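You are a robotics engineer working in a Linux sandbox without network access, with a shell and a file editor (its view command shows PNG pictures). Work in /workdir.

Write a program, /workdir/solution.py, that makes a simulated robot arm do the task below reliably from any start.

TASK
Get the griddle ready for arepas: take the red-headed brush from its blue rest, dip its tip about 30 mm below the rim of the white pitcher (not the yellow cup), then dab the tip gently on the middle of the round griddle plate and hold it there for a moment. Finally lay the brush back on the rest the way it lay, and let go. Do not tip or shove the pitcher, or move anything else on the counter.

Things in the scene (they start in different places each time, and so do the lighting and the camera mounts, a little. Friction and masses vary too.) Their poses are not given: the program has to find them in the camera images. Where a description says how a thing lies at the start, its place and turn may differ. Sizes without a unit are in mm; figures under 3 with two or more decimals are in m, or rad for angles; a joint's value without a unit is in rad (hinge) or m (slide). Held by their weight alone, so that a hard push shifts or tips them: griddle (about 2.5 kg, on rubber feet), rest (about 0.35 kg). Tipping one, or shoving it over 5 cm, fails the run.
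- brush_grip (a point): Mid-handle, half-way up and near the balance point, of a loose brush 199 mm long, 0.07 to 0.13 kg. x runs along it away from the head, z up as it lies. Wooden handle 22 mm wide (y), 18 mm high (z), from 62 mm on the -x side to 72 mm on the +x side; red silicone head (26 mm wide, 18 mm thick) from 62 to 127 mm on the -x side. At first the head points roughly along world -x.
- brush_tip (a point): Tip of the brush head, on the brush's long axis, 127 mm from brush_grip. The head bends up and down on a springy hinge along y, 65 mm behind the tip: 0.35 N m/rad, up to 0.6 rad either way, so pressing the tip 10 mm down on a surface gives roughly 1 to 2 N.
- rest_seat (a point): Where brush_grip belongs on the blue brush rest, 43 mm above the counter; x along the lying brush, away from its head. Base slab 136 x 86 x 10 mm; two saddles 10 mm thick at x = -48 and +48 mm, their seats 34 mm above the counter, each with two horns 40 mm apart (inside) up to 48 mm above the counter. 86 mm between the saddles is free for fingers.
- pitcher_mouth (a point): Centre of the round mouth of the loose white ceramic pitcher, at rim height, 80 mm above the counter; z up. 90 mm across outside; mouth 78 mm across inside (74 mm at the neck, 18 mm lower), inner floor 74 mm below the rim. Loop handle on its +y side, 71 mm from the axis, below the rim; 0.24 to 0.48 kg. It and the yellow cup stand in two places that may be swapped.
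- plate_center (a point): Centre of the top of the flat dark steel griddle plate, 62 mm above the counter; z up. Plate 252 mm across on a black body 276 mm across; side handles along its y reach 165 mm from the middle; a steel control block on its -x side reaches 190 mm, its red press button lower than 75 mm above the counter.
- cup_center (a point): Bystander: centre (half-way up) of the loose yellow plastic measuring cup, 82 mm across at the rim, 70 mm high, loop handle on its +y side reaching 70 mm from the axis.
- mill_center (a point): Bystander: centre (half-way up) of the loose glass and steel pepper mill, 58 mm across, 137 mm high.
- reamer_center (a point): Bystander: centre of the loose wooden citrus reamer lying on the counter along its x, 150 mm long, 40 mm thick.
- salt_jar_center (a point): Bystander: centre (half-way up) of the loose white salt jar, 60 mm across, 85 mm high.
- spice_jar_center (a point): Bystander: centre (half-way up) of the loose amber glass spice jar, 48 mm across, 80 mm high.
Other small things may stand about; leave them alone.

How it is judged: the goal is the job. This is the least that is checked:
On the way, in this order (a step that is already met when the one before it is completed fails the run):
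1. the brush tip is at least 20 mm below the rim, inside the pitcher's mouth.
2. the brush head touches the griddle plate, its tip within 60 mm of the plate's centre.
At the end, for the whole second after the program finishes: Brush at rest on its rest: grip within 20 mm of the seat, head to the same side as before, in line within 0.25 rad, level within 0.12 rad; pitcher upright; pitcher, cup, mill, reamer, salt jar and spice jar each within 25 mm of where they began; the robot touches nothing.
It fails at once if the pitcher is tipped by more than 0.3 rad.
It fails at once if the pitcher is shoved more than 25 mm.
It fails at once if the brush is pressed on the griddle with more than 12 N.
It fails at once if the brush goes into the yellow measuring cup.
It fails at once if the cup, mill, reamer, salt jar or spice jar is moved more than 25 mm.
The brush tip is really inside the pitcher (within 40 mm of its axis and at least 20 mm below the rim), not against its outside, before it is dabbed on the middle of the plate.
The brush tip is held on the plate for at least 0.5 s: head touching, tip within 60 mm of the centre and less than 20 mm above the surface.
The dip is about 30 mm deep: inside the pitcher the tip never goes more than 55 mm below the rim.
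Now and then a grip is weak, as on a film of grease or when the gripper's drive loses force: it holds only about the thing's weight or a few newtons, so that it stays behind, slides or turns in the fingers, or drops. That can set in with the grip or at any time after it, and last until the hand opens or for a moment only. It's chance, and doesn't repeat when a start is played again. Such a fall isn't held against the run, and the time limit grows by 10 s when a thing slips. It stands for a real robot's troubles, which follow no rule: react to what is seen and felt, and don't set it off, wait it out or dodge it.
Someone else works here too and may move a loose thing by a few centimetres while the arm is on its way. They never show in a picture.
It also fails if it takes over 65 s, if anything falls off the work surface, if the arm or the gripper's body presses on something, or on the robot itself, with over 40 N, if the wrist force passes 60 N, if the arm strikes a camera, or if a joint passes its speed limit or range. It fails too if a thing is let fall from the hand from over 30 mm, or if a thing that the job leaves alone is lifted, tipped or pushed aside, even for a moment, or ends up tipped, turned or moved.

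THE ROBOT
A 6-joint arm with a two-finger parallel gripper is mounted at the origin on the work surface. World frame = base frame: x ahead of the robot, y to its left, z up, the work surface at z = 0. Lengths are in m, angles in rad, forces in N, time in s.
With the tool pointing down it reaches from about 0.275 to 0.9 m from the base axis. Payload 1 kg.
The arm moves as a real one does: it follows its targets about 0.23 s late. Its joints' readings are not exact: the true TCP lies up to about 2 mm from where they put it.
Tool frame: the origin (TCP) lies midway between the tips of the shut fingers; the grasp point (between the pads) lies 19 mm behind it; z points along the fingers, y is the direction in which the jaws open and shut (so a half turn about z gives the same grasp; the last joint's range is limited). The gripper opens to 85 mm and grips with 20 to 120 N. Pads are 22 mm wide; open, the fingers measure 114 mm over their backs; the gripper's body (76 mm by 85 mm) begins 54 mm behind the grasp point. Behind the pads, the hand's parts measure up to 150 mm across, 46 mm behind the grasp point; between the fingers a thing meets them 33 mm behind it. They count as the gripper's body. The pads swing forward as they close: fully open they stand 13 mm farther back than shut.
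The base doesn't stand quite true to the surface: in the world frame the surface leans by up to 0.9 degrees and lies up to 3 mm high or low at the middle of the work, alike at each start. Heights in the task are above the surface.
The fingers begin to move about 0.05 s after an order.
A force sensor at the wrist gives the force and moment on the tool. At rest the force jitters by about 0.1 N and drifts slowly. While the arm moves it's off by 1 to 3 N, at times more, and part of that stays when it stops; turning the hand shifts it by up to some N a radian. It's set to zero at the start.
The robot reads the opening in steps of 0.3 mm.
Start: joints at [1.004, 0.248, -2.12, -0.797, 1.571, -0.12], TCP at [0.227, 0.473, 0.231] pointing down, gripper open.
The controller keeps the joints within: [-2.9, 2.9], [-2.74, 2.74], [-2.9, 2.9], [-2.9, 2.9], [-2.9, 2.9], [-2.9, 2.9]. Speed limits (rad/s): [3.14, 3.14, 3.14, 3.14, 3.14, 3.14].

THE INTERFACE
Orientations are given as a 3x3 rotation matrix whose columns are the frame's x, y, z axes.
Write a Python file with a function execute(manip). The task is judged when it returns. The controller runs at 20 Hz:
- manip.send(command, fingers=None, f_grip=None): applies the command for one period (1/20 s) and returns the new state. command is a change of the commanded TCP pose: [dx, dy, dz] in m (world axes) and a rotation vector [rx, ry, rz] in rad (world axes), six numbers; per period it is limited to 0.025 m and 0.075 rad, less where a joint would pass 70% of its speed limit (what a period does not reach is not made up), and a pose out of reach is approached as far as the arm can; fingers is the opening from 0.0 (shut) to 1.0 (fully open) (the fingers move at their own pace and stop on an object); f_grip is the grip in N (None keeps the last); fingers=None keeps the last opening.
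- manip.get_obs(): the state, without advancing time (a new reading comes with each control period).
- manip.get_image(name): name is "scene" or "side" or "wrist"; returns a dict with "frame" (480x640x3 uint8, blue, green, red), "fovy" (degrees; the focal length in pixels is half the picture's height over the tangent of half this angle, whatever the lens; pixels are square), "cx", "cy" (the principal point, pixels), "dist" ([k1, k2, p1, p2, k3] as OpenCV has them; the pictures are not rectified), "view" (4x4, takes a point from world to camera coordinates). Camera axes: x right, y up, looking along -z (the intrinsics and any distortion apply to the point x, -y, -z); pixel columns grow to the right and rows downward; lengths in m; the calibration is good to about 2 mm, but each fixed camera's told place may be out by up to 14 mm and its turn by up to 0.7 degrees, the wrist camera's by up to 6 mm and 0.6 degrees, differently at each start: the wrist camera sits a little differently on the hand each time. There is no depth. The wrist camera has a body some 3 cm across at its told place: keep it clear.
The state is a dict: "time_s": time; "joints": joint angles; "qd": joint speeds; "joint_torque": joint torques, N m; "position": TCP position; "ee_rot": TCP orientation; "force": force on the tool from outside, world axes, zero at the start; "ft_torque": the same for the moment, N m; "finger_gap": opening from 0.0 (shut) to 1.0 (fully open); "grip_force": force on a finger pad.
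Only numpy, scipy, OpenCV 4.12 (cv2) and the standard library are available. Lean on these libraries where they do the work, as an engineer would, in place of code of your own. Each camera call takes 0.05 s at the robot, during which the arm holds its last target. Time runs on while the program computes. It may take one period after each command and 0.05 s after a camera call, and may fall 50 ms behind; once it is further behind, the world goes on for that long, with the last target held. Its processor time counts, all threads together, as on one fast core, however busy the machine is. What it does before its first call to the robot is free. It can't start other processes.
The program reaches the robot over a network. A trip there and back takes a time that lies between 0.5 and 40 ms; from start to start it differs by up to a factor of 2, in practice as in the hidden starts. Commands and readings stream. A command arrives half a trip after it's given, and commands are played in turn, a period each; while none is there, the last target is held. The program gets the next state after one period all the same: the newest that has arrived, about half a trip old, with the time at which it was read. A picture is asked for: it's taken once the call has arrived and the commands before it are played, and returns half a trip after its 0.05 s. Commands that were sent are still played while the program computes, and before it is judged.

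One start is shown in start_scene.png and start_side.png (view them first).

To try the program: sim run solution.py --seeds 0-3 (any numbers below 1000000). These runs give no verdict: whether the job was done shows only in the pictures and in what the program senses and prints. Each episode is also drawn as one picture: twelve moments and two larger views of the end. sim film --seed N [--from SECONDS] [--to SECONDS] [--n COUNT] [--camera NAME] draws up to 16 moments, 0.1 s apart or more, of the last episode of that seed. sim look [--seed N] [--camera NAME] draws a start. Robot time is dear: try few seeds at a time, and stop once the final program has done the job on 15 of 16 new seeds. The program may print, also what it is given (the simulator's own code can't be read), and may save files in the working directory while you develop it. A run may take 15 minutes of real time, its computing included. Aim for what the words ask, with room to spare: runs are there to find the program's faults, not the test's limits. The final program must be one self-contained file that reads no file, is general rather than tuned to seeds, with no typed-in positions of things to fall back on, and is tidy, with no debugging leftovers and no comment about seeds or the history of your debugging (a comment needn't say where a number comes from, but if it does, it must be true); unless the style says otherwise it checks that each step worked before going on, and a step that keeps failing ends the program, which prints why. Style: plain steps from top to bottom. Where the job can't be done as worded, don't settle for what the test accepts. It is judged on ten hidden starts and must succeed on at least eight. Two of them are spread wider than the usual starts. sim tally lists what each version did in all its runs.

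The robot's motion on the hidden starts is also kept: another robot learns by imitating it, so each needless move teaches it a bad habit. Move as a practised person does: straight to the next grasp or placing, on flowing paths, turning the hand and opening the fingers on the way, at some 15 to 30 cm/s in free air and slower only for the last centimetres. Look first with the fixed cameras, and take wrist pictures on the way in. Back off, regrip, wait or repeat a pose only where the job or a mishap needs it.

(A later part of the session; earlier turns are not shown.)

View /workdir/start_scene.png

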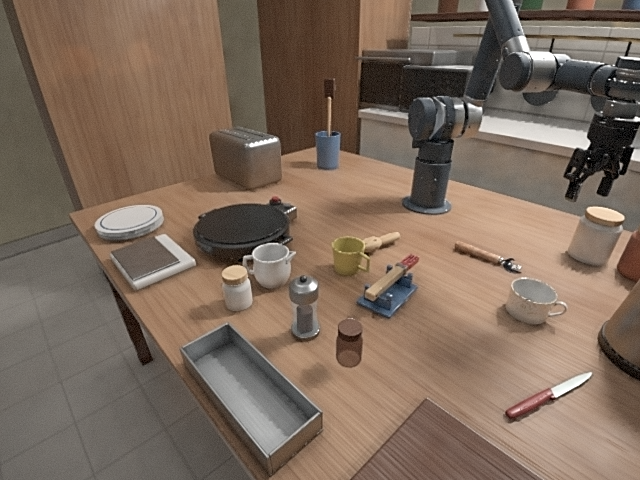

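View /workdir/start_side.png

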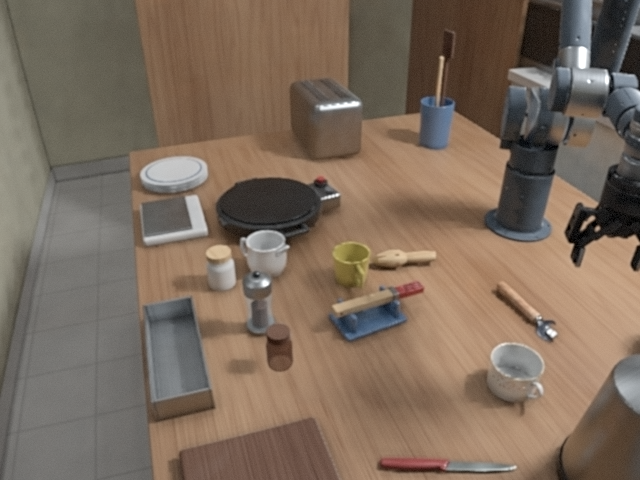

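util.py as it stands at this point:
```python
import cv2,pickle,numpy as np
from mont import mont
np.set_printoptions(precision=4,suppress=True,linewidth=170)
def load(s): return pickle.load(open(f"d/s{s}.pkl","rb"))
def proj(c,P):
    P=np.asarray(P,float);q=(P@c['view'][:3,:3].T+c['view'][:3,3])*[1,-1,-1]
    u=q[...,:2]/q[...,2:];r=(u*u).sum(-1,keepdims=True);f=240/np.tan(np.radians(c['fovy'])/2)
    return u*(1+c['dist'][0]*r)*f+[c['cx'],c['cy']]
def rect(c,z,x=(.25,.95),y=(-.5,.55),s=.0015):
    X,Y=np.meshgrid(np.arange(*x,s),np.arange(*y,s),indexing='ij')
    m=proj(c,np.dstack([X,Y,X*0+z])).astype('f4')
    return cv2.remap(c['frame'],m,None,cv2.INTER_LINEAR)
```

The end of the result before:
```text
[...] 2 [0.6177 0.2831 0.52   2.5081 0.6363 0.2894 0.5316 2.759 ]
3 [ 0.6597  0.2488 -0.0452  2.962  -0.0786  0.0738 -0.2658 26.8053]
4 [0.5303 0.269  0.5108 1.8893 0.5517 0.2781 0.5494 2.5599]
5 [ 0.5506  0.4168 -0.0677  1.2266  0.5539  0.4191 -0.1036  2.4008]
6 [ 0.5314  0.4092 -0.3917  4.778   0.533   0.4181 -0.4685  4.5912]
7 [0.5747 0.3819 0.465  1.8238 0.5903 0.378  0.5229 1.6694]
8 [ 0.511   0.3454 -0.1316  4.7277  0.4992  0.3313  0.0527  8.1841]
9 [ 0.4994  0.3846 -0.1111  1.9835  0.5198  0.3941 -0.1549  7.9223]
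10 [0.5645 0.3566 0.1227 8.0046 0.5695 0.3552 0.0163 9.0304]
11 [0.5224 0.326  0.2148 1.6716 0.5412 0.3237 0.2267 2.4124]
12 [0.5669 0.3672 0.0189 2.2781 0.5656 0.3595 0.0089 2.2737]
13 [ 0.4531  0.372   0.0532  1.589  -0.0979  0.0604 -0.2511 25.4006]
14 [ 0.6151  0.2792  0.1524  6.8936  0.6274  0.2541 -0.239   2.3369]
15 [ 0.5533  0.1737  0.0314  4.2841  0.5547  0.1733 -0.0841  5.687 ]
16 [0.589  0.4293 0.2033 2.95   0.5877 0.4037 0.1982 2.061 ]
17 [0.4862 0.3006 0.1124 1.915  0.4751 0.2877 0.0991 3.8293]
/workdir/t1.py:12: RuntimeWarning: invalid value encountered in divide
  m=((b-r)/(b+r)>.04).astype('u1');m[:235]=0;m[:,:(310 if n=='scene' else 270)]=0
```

```bash
cd /workdir; cat > probe1.py <<'E'
import pickle,numpy as np,cv2
from scipy.spatial.transform import Rotation as Ro
def execute(m):
    o=m.get_obs();S=dict(p=o['position'].copy(),R=Ro.from_matrix(o['ee_rot']));log=[];pics=[]
    def send(c,**k):
        o=m.send(c,**k);log.append((o,S['p'].copy(),S['R'].as_matrix()))
    def go(p,R,T,w=8):
        n=int(T*20);p0=S['p'].copy();R0=S['R'];rv=(R*R0.inv()).as_rotvec();u=np.linspace(0,1,n+1);s=u*u*(3-2*u)
        for a,b in zip(s,s[1:]):
            S['p']=p0+(p-p0)*b;S['R']=Ro.from_rotvec(rv*b)*R0
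            send(np.r_[(p-p0)*(b-a),rv*(b-a)])
        for _ in range(w):send(np.zeros(6))
    def snap(t):
        d={n:m.get_image(n) for n in("scene","side","wrist")};d['obs']=m.get_obs();d['tag']=t;pics.append(d)
    def hand(y,t=0):return Ro.from_euler('ZYX',[y,-t,np.pi])
    g=np.array([.48,.428,0]);yaw=.37
    go(g+[-.05,-.02,.17],hand(yaw),1.5);snap('a')
    c=pics[-1]['wrist'];h,s,v=cv2.split(cv2.cvtColor(cv2.GaussianBlur(c['frame'],(0,0),1),cv2.COLOR_BGR2HSV))
    k=(((h<4)|(h>170))&(s>105)&(v>50)).astype('u1');N,l,st,_=cv2.connectedComponentsWithStats(k)
    px=np.argwhere(l==1+st[1:,4].argmax())[:,::-1];f=240/np.tan(np.radians(c['fovy'])/2);T=np.linalg.inv(c['view'])
    r=np.c_[(px[:,0]-c['cx'])/f,-(px[:,1]-c['cy'])/f,-np.ones(len(px))]@T[:3,:3].T;P=T[:3,3]+r*((.046-T[2,3])/r[:,2:])
    d=np.linalg.svd(P-P.mean(0),full_matrices=False)[2][0];d*=np.sign(d[0]);print(P.mean(0),d,np.ptp(P@d))
    g=P.mean(0)+d*((P@d).max()-(P@d).mean()+.066);g[2]=0;yaw=np.arctan2(d[1],d[0]);print(g,yaw)
    if np.linalg.norm(g-[.48,.428,0])>.025 or abs(yaw-.37)>.15: g=np.array([.48,.428,0]);yaw=.37
    go(g+[0,0,.11],hand(yaw),.8);snap('b')
    go(g+[0,0,.026],hand(yaw),1);snap('c')
    for _ in range(16):send(np.zeros(6),fingers=0,f_grip=60)
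    snap('d')
    go(g+[0,0,.15],hand(yaw),1);snap('e')
    go(np.array([.54,.2,.21]),hand(yaw,.4),1.3);snap('f')
    go(np.array([.59,.03,.22]),hand(yaw,1.05),1.5);snap('g')
    go(np.array([.65,-.28,.21]),hand(0,.8),2);snap('h')
    go(g+[0,0,.19],hand(yaw),3.5);snap('i')
    go(g+[0,0,.026],hand(yaw),1.5);snap('j')
    for _ in range(12):send(np.zeros(6),fingers=.6)
    go(g+[0,0,.1],hand(yaw),.7);snap('k')
    pickle.dump((log,pics),open('d/p1.pkl','wb'))
E
sim run probe1.py --seeds 0; python3 -c "
from util import *
log,p=pickle.load(open('d/p1.pkl','rb'))
mont([d['wrist']['frame'] for d in p],'m.png',3)
mont([d[n]['frame'] for n in('scene','side') for d in (p[4],p[6],p[7])],'m2.png',3)
"
```

View /workdir/m.png

View /workdir/m2.png

```text
seed 0: ran (23.77 s, 0.07 s of it while the program computed)
  peaks (forces smoothed over 0.04 s; joint_speed as a share of its limit): {'wrist_N': 2.38, 'joint_speed': 0.37}
  printed:
    [0.4015826 0.3954801 0.046    ] [ 9.50439309e-01  3.10910148e-01 -1.19521574e-28] 0.05926104438979474
    [0.49075318 0.42464981 0.        ] 0.31615049021764935
seed 0 drawn, picture: /workdir/pics/film_19_0.png
1 run
```

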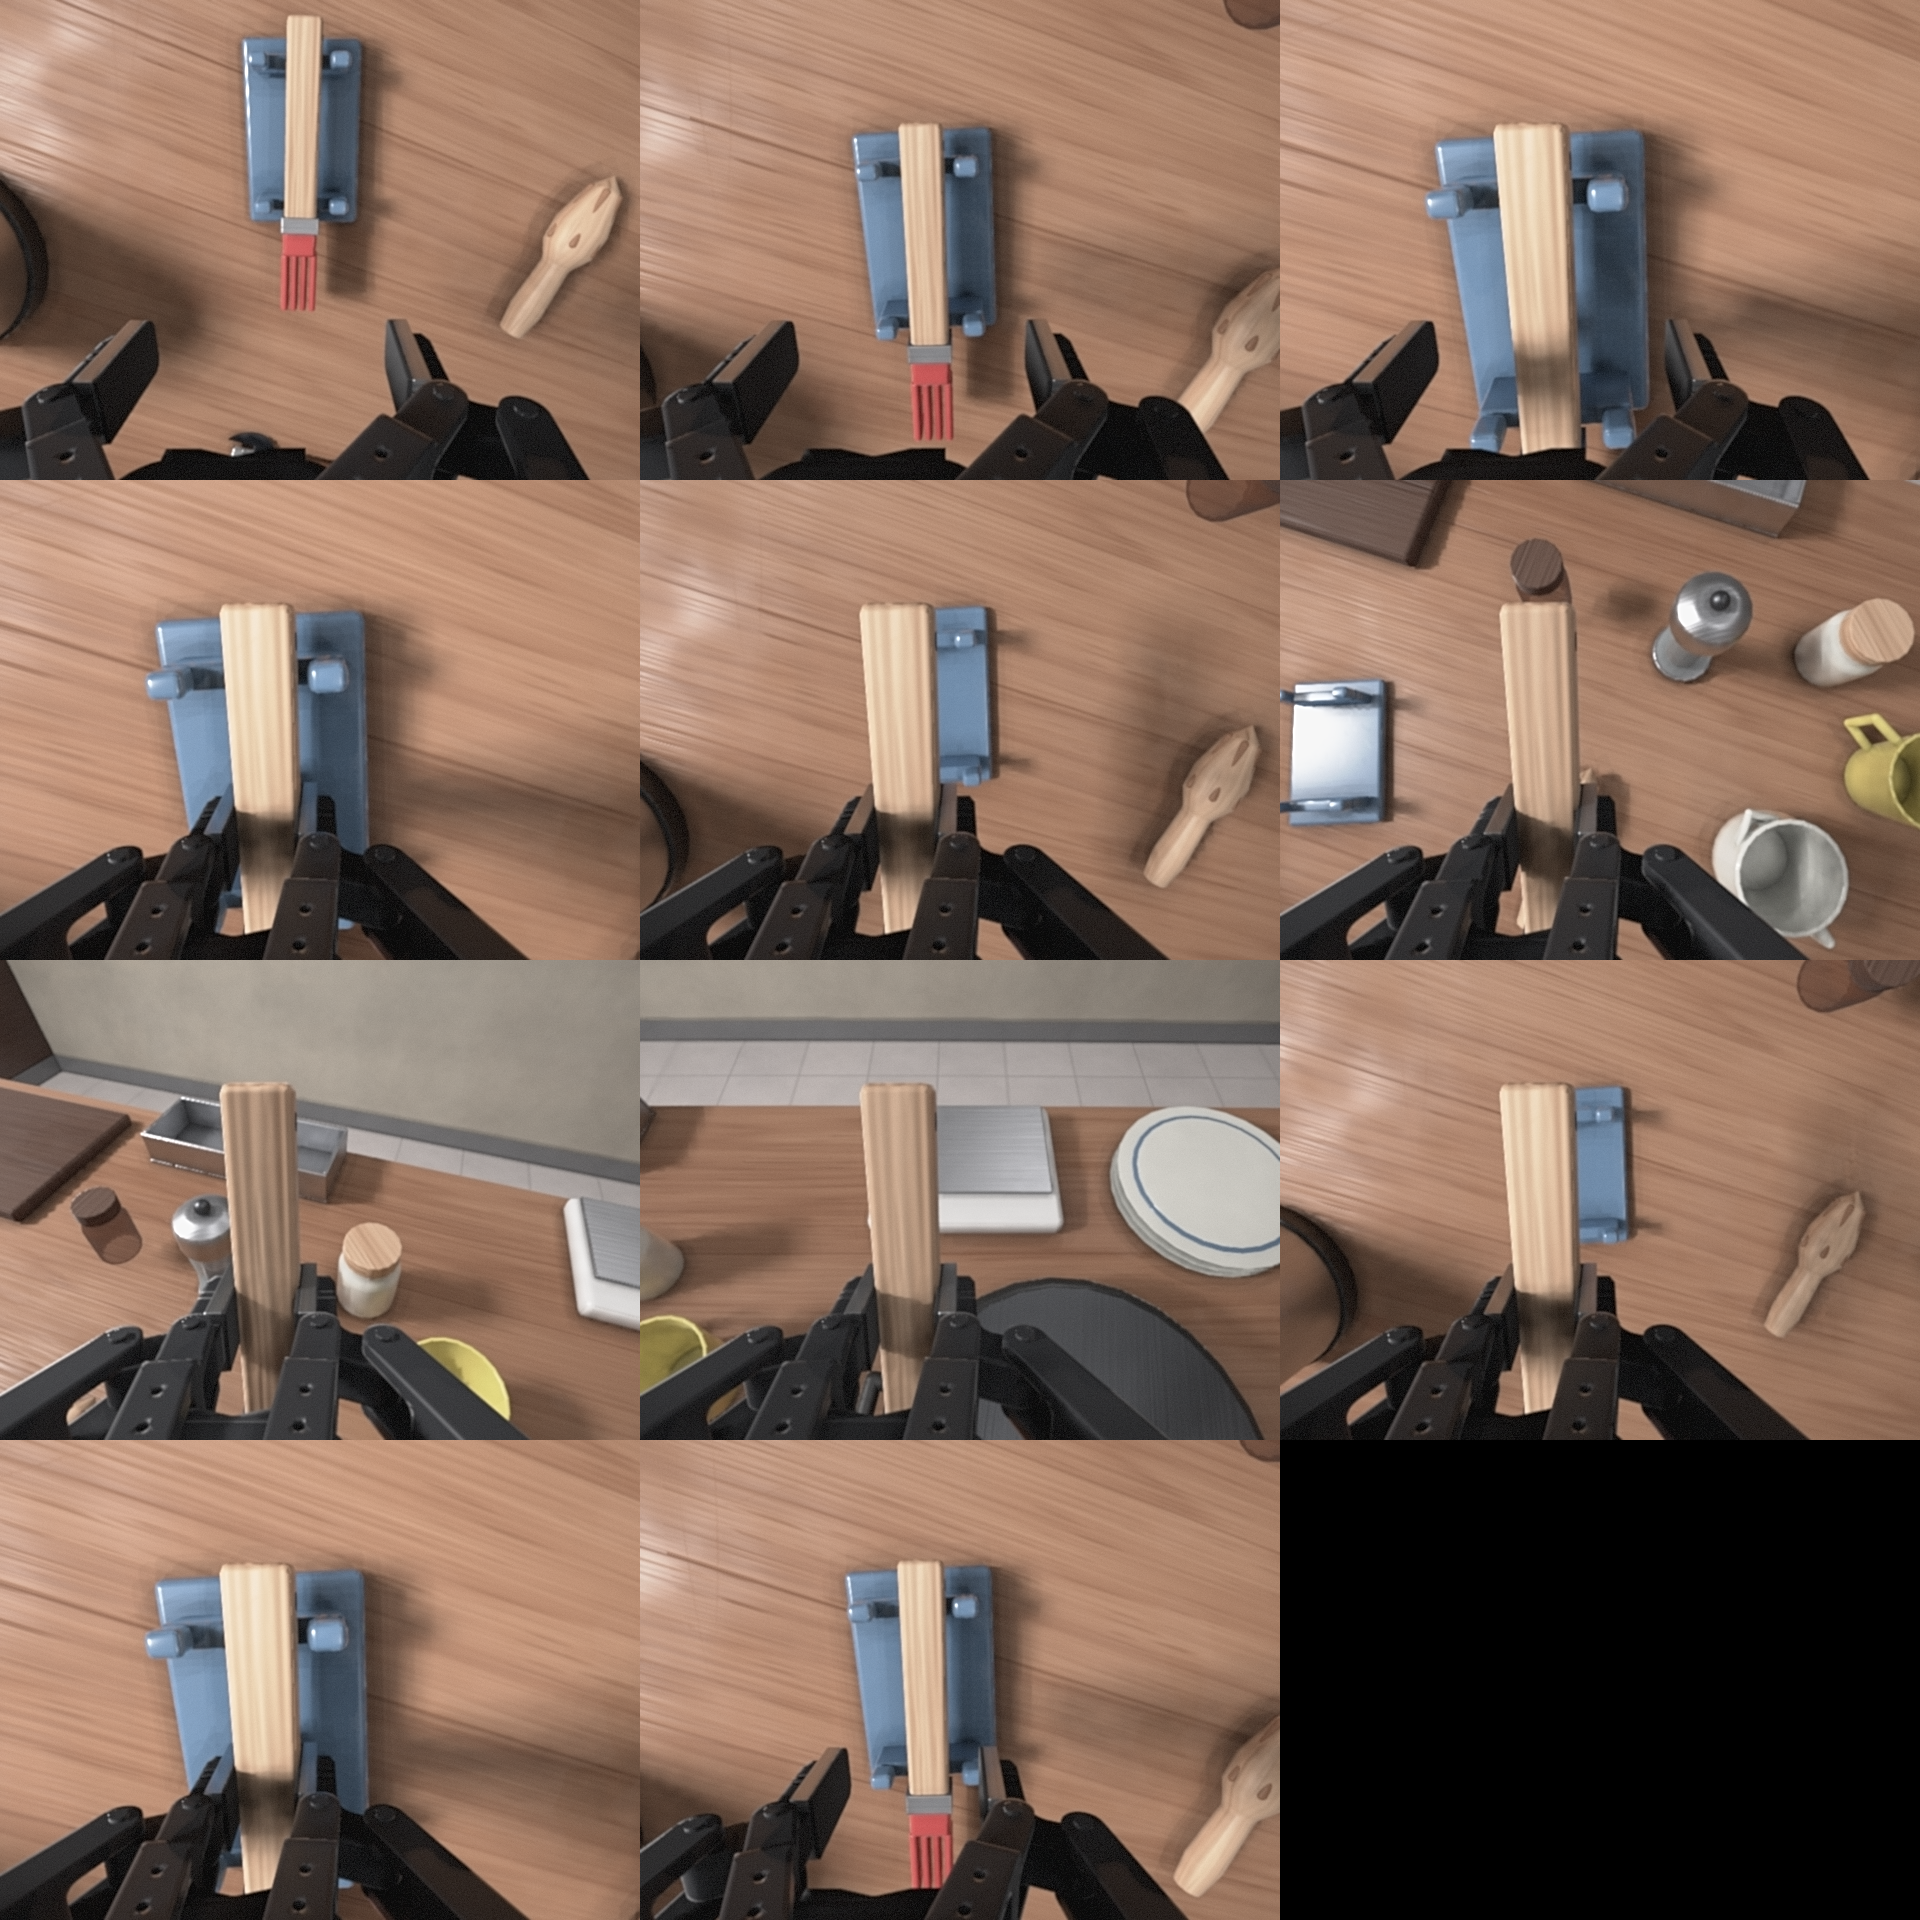

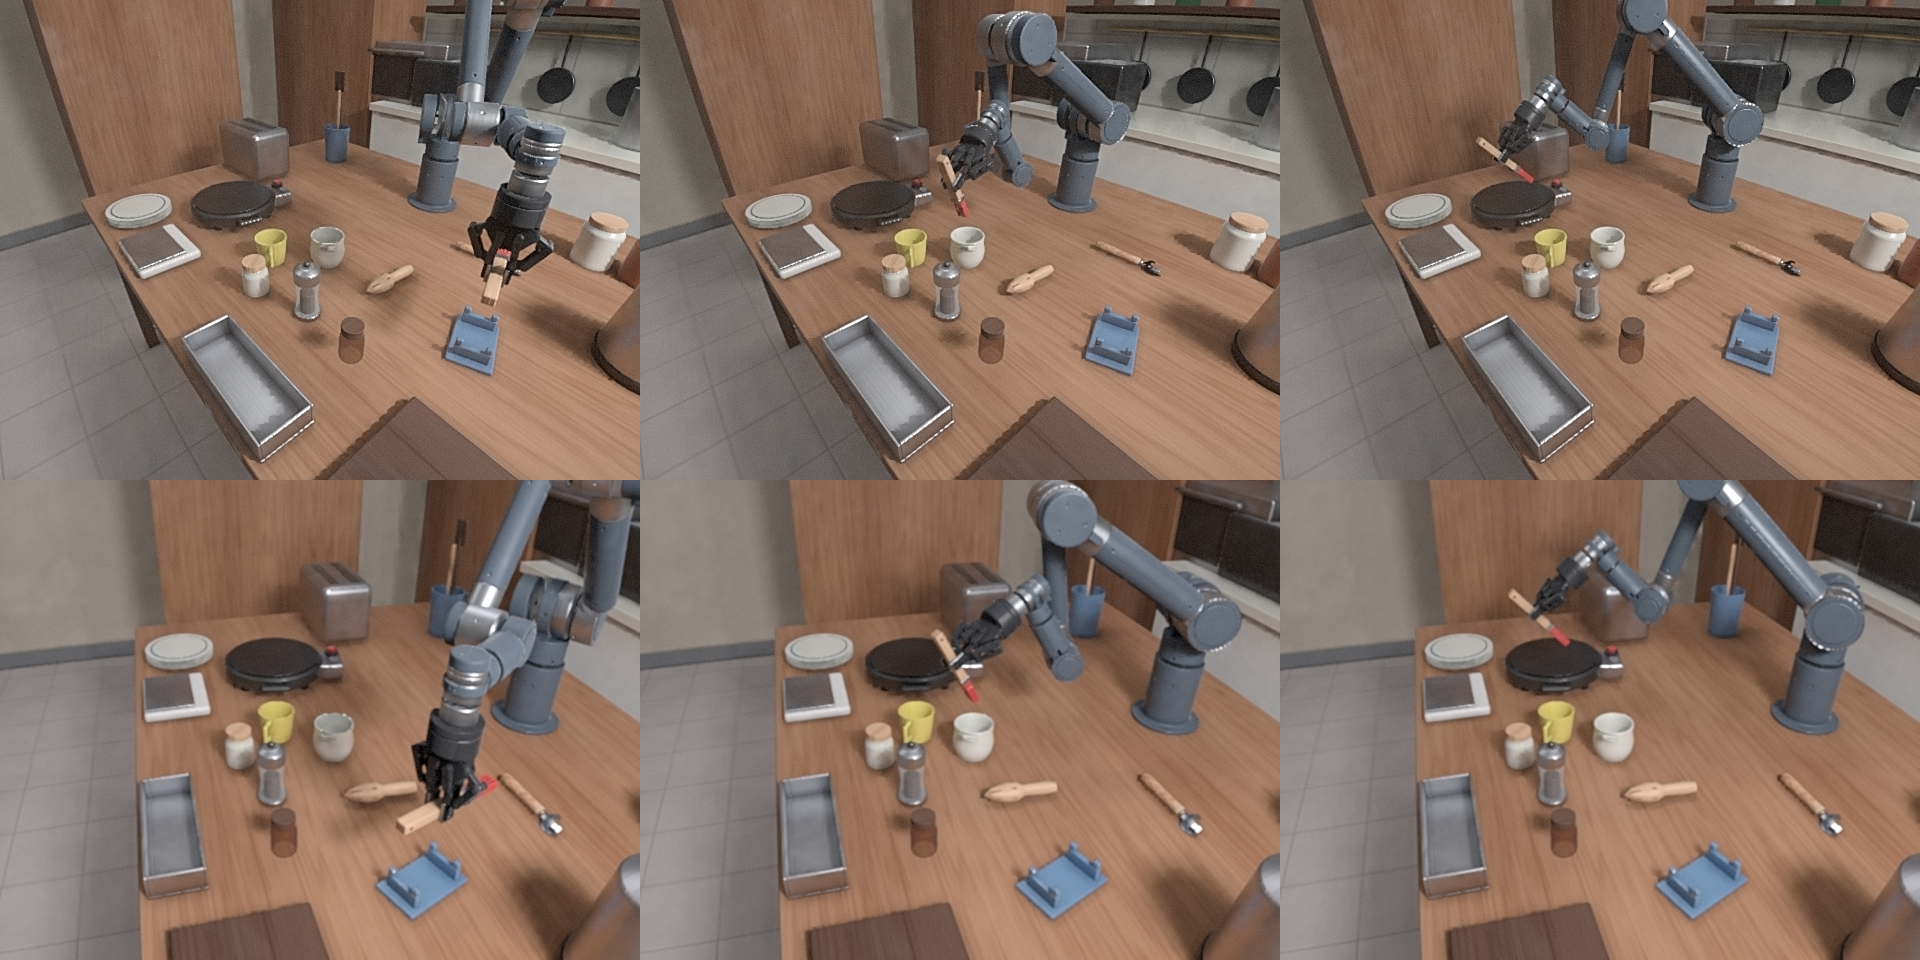

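```bash
cd /workdir; cat > kin.py <<'E'
from util import *
from scipy.optimize import least_squares
from scipy.spatial.transform import Rotation as Ro
log,p=pickle.load(open('d/p1.pkl','rb'))
Q=np.array([l[0]['joints'] for l in log]);P=np.array([l[0]['position'] for l in log]);R=np.array([l[0]['ee_rot'] for l in log])
def f(a):
    d1,a2,a3,d4,d5,d6=a
    t2=Q[:,1];t3=t2-Q[:,2];t4=t3+Q[:,3]
    r=a2*np.sin(t2)+a3*np.sin(t3)+d5*np.sin(t4);z=d1+a2*np.cos(t2)+a3*np.cos(t3)+d5*np.cos(t4)
    c,s=np.cos(Q[:,0]),np.sin(Q[:,0])
    return (np.c_[r*c-d4*s,r*s+d4*c,z]+R[:,:,2]*d6-P).ravel()
r=least_squares(f,[.24,.4,.33,.06,.12,.25]);print(r.x,np.abs(r.fun).max())
for d in p: o=d['obs'];print(d['tag'],o['time_s'],o['joints'],o['position'],o['force'],o['ft_torque'],round(o['finger_gap'],4),round(o['grip_force'],1))
for i in list(range(0,145,3))+list(range(145,len(log),8)):
    o,pc,Rc=log[i];print(i,round(o['time_s'],3),(o['position']-pc)*1000,Ro.from_matrix(o['ee_rot']@Rc.T).as_rotvec(),o['force'].round(2),round(o['finger_gap'],3),round(o['grip_force'],1))
E
python3 kin.py; python3 -c "
from util import *
mont([load(s)['wrist']['frame'][240:] for s in range(18)],'m.png',3)"
```

View /workdir/m.png

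```text
[0.2957 0.4142 0.3346 0.0629 0.1859 0.2268] 2.950523159128693e-11
a 2.0917 [ 0.6563  0.4902 -1.9807 -0.9115  1.566   0.2856] [0.4308 0.4098 0.1744] [ 4.0828 -2.1992 -0.5462] [-0.0858 -0.1293 -0.0349] 0.9993 0.0
b 3.4917 [ 0.6193  0.6994 -1.8281 -0.9683  1.5657  0.303 ] [0.4917 0.4264 0.1147] [ 3.6743 -2.52    0.196 ] [-0.0855 -0.1142 -0.0341] 0.9993 0.0
c 5.0917 [ 0.6191  0.8816 -1.8287 -1.151   1.5657  0.303 ] [0.4919 0.4263 0.0306] [ 4.0025 -2.6449 -0.2161] [-0.0996 -0.1131 -0.0365] 0.9993 0.0
d 6.0917 [ 0.6191  0.8821 -1.8282 -1.1517  1.5657  0.303 ] [0.4921 0.4265 0.0306] [ 4.4286 -2.7926  0.4312] [-0.1133 -0.0895 -0.0434] 0.2429 62.6
e 7.6917 [ 0.6191  0.6224 -1.8095 -0.8713  1.5657  0.303 ] [0.4916 0.4261 0.1536] [ 4.6052 -2.2232 -1.234 ] [-0.085  -0.1533 -0.0407] 0.2429 62.3
f 9.5917 [ 0.2361  0.4877 -2.2926 -1.6229  1.6012 -0.0735] [0.5414 0.2021 0.2158] [ 4.0182 -2.8507  1.3275] [-0.1959  0.234  -0.0792] 0.2429 62.3
g 11.6917 [-0.2291  1.0306 -2.2847 -2.7379  2.0396 -0.2874] [0.5911 0.032  0.2245] [ 1.3538 -3.4251  4.7885] [-0.2207  0.652  -0.1205] 0.2429 62.4
h 14.2917 [-0.6314  0.8538 -1.9749 -1.9637  2.0126 -0.4659] [ 0.651  -0.278   0.2141] [ 3.231  -4.1517  3.6353] [-0.0585  0.5374 -0.134 ] 0.2429 62.4
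i 18.3917 [ 0.6188  0.5497 -1.779  -0.7692  1.5656  0.3029] [0.4919 0.426  0.1943] [ 4.2015 -3.1233 -1.0118] [-0.103  -0.1313 -0.0458] 0.2429 62.3
j 20.4917 [ 0.6191  0.8815 -1.8289 -1.1511  1.5657  0.303 ] [0.4918 0.4263 0.0306] [ 4.1558 -2.9337 -1.0214] [-0.1083 -0.1392 -0.0441] 0.2429 62.3
k 22.3917 [ 0.6191  0.7217 -1.8322 -0.992   1.5659  0.303 ] [0.4911 0.4258 0.1032] [ 4.0191 -2.2055 -0.2205] [-0.085  -0.1317 -0.0612] 0.6012 0.0
0 0.042 [-0.6838  0.1784  0.1363] [-0.0001  0.0001  0.0024] [ 0.29 -0.19 -0.05] 0.999 0.0
3 0.192 [-9.7972  3.2829  2.9686] [0.0001 0.0003 0.0358] [-0.41  0.29  0.09] 0.999 0.0
6 0.342 [-22.1763   8.2862   9.44  ] [ 0.006  -0.0034  0.0822] [-1.11  0.88  0.61] 0.999 0.0
9 0.492 [-32.7654  12.1323  13.4324] [ 0.0075 -0.0048  0.1227] [0.12 0.58 0.48] 0.999 0.0
12 0.642 [-40.3186  14.8474  15.7066] [ 0.0068 -0.0058  0.1519] [0.14 1.42 0.5 ] 0.999 0.0
15 0.792 [-44.6243  16.3651  16.838 ] [ 0.0055 -0.0063  0.1684] [ 0.45  0.29 -0.85] 0.999 0.0
18 0.942 [-45.3272  16.653   16.9185] [ 0.0041 -0.0068  0.1713] [ 1.26 -1.96 -0.93] 0.999 0.0
21 1.092 [-42.1776  15.6088  15.8716] [ 0.0029 -0.0073  0.1599] [ 2.35 -1.02  0.02] 0.999 0.0
24 1.242 [-35.1551  13.2173  13.6903] [ 0.0018 -0.0078  0.1342] [ 2.28 -0.61 -0.19] 0.999 0.0
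27 1.392 [-24.2698   9.4815  10.3913] [ 0.0012 -0.0083  0.0941] [ 3.74 -0.89 -0.69] 0.999 0.0
30 1.542 [-10.3346   4.9985   6.6871] [ 0.0016 -0.0097  0.0428] [ 3.72 -1.65 -0.27] 0.999 0.0
33 1.692 [-2.5395  2.688   4.9513] [ 0.0025 -0.011   0.0136] [ 3.83 -2.54 -0.5 ] 0.999 0.0
36 1.842 [-0.1254  2.1094  4.6251] [ 0.0031 -0.0117  0.0042] [ 4.02 -2.4  -0.14] 0.999 0.0
39 2.192 [-1.6634  1.0258  6.9525] [ 0.0031 -0.012   0.0026] [ 3.82 -2.16 -0.63] 0.999 0.0
42 2.342 [-11.2155  -1.4331  17.0383] [ 0.0037 -0.0128  0.0111] [ 3.92 -2.06 -0.02] 0.999 0.0
45 2.492 [-19.8713  -3.8485  25.4793] [ 0.0033 -0.0125  0.0187] [ 2.86 -2.7  -0.45] 0.999 0.0
48 2.642 [-23.0444  -4.8831  28.082 ] [ 0.0022 -0.0115  0.0213] [ 4.08 -2.61 -0.03] 0.999 0.0
51 2.792 [-19.3658  -4.0458  23.7524] [ 0.0013 -0.0105  0.0179] [ 4.53 -2.24 -0.8 ] 0.999 0.0
54 2.942 [-9.1039 -1.5464 12.7175] [ 0.0005 -0.0095  0.0084] [ 5.33 -1.95 -0.36] 0.999 0.0
57 3.092 [-2.201   0.4779  6.5331] [ 0.0013 -0.0107  0.0025] [ 4.49 -1.79 -0.13] 0.999 0.0
60 3.242 [0.1942 1.4474 5.3194] [ 0.0024 -0.0123  0.0008] [ 4.21 -2.89  0.21] 0.999 0.0
63 3.592 [1.0478 1.6893 6.8916] [ 0.0025 -0.0124  0.0001] [ 3.62 -2.42  0.08] 0.999 0.0
66 3.742 [ 1.4551  1.94   16.5211] [ 0.0033 -0.0134 -0.    ] [ 3.7  -2.78  0.08] 0.999 0.0
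69 3.892 [ 2.2527  2.4951 26.431 ] [ 0.0042 -0.0147 -0.    ] [ 4.45 -2.61 -0.15] 0.999 0.0
72 4.042 [ 2.5274  2.6441 32.0262] [ 0.0043 -0.0148 -0.0001] [ 4.07 -2.7   0.98] 0.999 0.0
75 4.192 [ 1.6505  1.9997 31.6527] [ 0.0025 -0.0123 -0.0001] [ 4.68 -3.59  0.17] 0.999 0.0
78 4.342 [ 1.3372  1.7718 26.9788] [ 0.002  -0.0116 -0.0001] [ 3.55 -3.14 -0.8 ] 0.999 0.0
81 4.492 [ 0.4176  1.1145 16.6321] [ 0.0007 -0.0099 -0.0001] [ 4.35 -2.14 -0.5 ] 0.999 0.0
84 4.642 [-0.3343  0.5768  7.3445] [-0.0001 -0.0087 -0.0001] [ 4.24 -2.94 -0.62] 0.999 0.0
87 4.792 [0.7588 1.3802 5.5181] [ 0.002  -0.0116 -0.0001] [ 3.96 -2.81 -0.17] 0.999 0.0
90 5.142 [1.1151 1.6384 4.5336] [ 0.0025 -0.0123 -0.0001] [ 3.8  -2.82 -0.39] 0.999 0.0
93 5.292 [1.1063 1.6192 4.3931] [ 0.0024 -0.0122 -0.0001] [ 3.91 -2.89  0.06] 0.804 0.0
96 5.442 [1.0911 1.5977 4.3223] [ 0.0023 -0.0121 -0.0001] [ 3.77 -2.74  0.11] 0.545 0.0
99 5.592 [0.9506 1.881  4.3334] [ 0.0035 -0.0115 -0.0001] [ 2.36 -1.03  0.52] 0.267 0.0
102 5.742 [1.3589 1.7637 4.5714] [ 0.0028 -0.0129 -0.0001] [ 4.61 -3.17  1.02] 0.243 62.5
105 5.892 [1.3795 1.8221 4.5961] [ 0.0029 -0.013  -0.0001] [ 4.29 -2.77  0.42] 0.243 62.6
108 6.242 [ 1.3705  1.8162 -2.9498] [ 0.0029 -0.0129 -0.0001] [ 4.25 -2.49  0.37] 0.243 62.6
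111 6.392 [  0.2623   0.988  -21.1736] [-0.0002 -0.0085 -0.0001] [ 3.64 -3.45 -2.78] 0.243 62.3
114 6.542 [  2.1784   2.333  -30.6546] [ 0.0032 -0.0134 -0.0002] [ 3.43 -3.39 -1.11] 0.243 62.3
117 6.692 [  1.9198   2.1774 -36.1457] [ 0.0031 -0.0131 -0.0001] [ 6.24 -2.57 -0.91] 0.243 62.3
120 6.842 [  1.1287   1.6319 -35.2073] [ 0.0024 -0.0122 -0.0001] [ 4.75 -3.1  -0.47] 0.243 62.3
123 6.992 [  0.4333   1.1419 -26.5636] [ 0.0017 -0.0113 -0.0001] [ 4.52 -3.01 -0.59] 0.243 62.3
126 7.142 [ 0.6179  1.2799 -9.9269] [ 0.0026 -0.0125 -0.0001] [ 3.79 -2.16  0.55] 0.243 62.3
129 7.292 [ 0.8195  1.4311 -0.1285] [ 0.0026 -0.0124 -0.0001] [ 3.8  -2.88 -1.09] 0.243 62.3
132 7.442 [0.5511 1.2307 2.151 ] [ 0.0013 -0.0107 -0.0001] [ 4.01 -2.69 -1.51] 0.243 62.3
135 7.792 [0.1184 5.2923 2.9048] [-0.0001 -0.0052 -0.0001] [ 4.65 -2.14 -1.44] 0.243 62.3
138 7.942 [-2.7412 21.5911 -0.3532] [-0.0085  0.0216 -0.0004] [ 3.93 -1.75 -0.71] 0.243 62.3
141 8.092 [-6.5875 38.5915 -5.1663] [-0.0176  0.0503  0.0001] [ 3.74 -1.47 -0.61] 0.243 62.3
144 8.242 [-8.9868 52.1246 -8.5408] [-0.024   0.0729  0.0002] [ 4.4  -1.89 -0.28] 0.243 62.3
145 8.292 [-9.4479 55.3807 -9.3212] [-0.0254  0.0783  0.0002] [ 5.26 -2.38 -1.18] 0.243 62.3
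153 8.692 [-7.9276 55.0767 -9.024 ] [-0.0257  0.0778 -0.0017] [ 3.75 -3.36  0.4 ] 0.243 62.3
161 9.092 [ 0.6357 12.2646  2.5991] [-0.0053  0.0061 -0.0046] [ 3.15 -4.13  1.95] 0.243 62.3
169 9.692 [0.7112 4.0843 5.5526] [ 0.0004 -0.0065 -0.0004] [ 4.04 -2.87  1.34] 0.243 62.3
177 10.092 [-6.284  29.8186  3.3587] [-0.0289  0.0864  0.0003] [ 4.27 -2.2   2.18] 0.243 62.4
185 10.492 [-7.7123 41.2615  2.0858] [-0.0401  0.1294 -0.0011] [ 3.6  -4.02  3.02] 0.243 62.4
193 10.892 [-5.4503 29.1802  1.7042] [-0.0272  0.0932 -0.0039] [ 3.07 -4.35  3.97] 0.243 62.4
201 11.292 [0.4464 4.1263 3.4321] [-0.0006  0.001  -0.0035] [ 0.89 -4.02  4.35] 0.243 62.4
209 11.892 [-0.5749 10.0433  4.8087] [ 0.0039 -0.0193  0.0075] [ 2.12 -3.63  4.3 ] 0.243 62.4
217 12.292 [-6.0705 38.8231  4.7375] [ 0.0071 -0.0408  0.0362] [ 1.78 -2.72  4.04] 0.243 62.4
225 12.692 [-8.8029 54.1374  5.2436] [ 0.0076 -0.0531  0.0508] [ 1.56 -3.98  4.23] 0.243 62.4
233 13.092 [-8.7637 52.741   4.6674] [ 0.0085 -0.0514  0.0501] [ 3.4  -3.7   3.58] 0.243 62.4
241 13.492 [-5.772  33.0536  3.3803] [ 0.0064 -0.0347  0.0299] [ 2.09 -4.1   3.44] 0.243 62.4
249 13.892 [-0.043   5.1059  3.5593] [ 0.0009 -0.0138  0.0021] [ 3.26 -4.33  3.62] 0.243 62.4
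257 14.492 [ 2.53   -4.9123  4.5375] [-0.0001 -0.0194 -0.0041] [ 3.37 -4.33  3.6 ] 0.243 62.4
265 14.892 [  8.1058 -30.6496   4.604 ] [ 0.006  -0.0452 -0.0156] [ 3.12 -5.6   2.86] 0.243 62.4
273 15.292 [ 13.7077 -49.7299   6.8759] [ 0.0082 -0.0732 -0.0225] [ 3.69 -3.83  2.42] 0.243 62.4
281 15.692 [ 17.6169 -62.5342   8.5316] [ 0.0122 -0.0914 -0.0275] [ 5.   -5.06  1.54] 0.243 62.4
289 16.092 [ 19.2066 -67.8199   8.7514] [ 0.0173 -0.0979 -0.0293] [ 5.26 -3.29  2.03] 0.243 62.3
297 16.492 [ 16.4334 -66.2576   6.4769] [ 0.0195 -0.0905 -0.028 ] [ 4.35 -3.09  0.94] 0.243 62.3
305 16.892 [ 13.5825 -57.6238   5.4508] [ 0.018  -0.0788 -0.0237] [ 6.2  -3.38  0.24] 0.243 62.3
313 17.292 [  9.636  -41.6377   7.4295] [ 0.0138 -0.0647 -0.0166] [ 3.46 -2.48 -0.56] 0.243 62.3
321 17.692 [  3.3128 -17.5879   6.2955] [ 0.0082 -0.0363 -0.0061] [ 2.87 -1.93 -0.9 ] 0.243 62.3
329 18.092 [1.1182 0.1677 4.315 ] [ 0.0025 -0.0136 -0.0006] [ 4.   -2.66 -0.59] 0.243 62.3
337 18.692 [ 1.0203  1.5678 18.6474] [ 0.0009 -0.01   -0.0001] [ 3.61 -2.74 -1.24] 0.243 62.3
345 19.092 [ 1.5443  1.9178 38.8551] [ 0.0021 -0.0118 -0.0001] [ 3.71 -3.33 -1.6 ] 0.243 62.3
353 19.492 [ 1.6015  1.9888 38.5158] [ 0.0015 -0.0109 -0.0001] [ 4.55 -2.88 -1.36] 0.243 62.3
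361 19.892 [ 0.8086  1.388  16.4039] [ 0.001  -0.0102 -0.0001] [ 3.4  -3.11 -1.42] 0.243 62.3
369 20.292 [0.7837 1.3775 4.8659] [ 0.0021 -0.0117 -0.0001] [ 4.16 -2.76 -1.05] 0.243 62.3
377 20.892 [1.3018 1.7544 4.5379] [ 0.0027 -0.0127 -0.0001] [ 4.12 -3.02 -0.07] 0.601 0.0
385 21.292 [  1.299    1.7629 -10.198 ] [ 0.0027 -0.0126 -0.0001] [ 4.27 -2.52 -0.06] 0.601 0.0
393 21.692 [  2.2191   2.3813 -24.527 ] [ 0.004  -0.0144 -0.0001] [ 3.26 -2.32  0.55] 0.601 0.0
401 22.092 [0.3763 1.173  1.5039] [ 0.0015 -0.0105 -0.0001] [ 4.12 -2.71  0.29] 0.601 0.0
```

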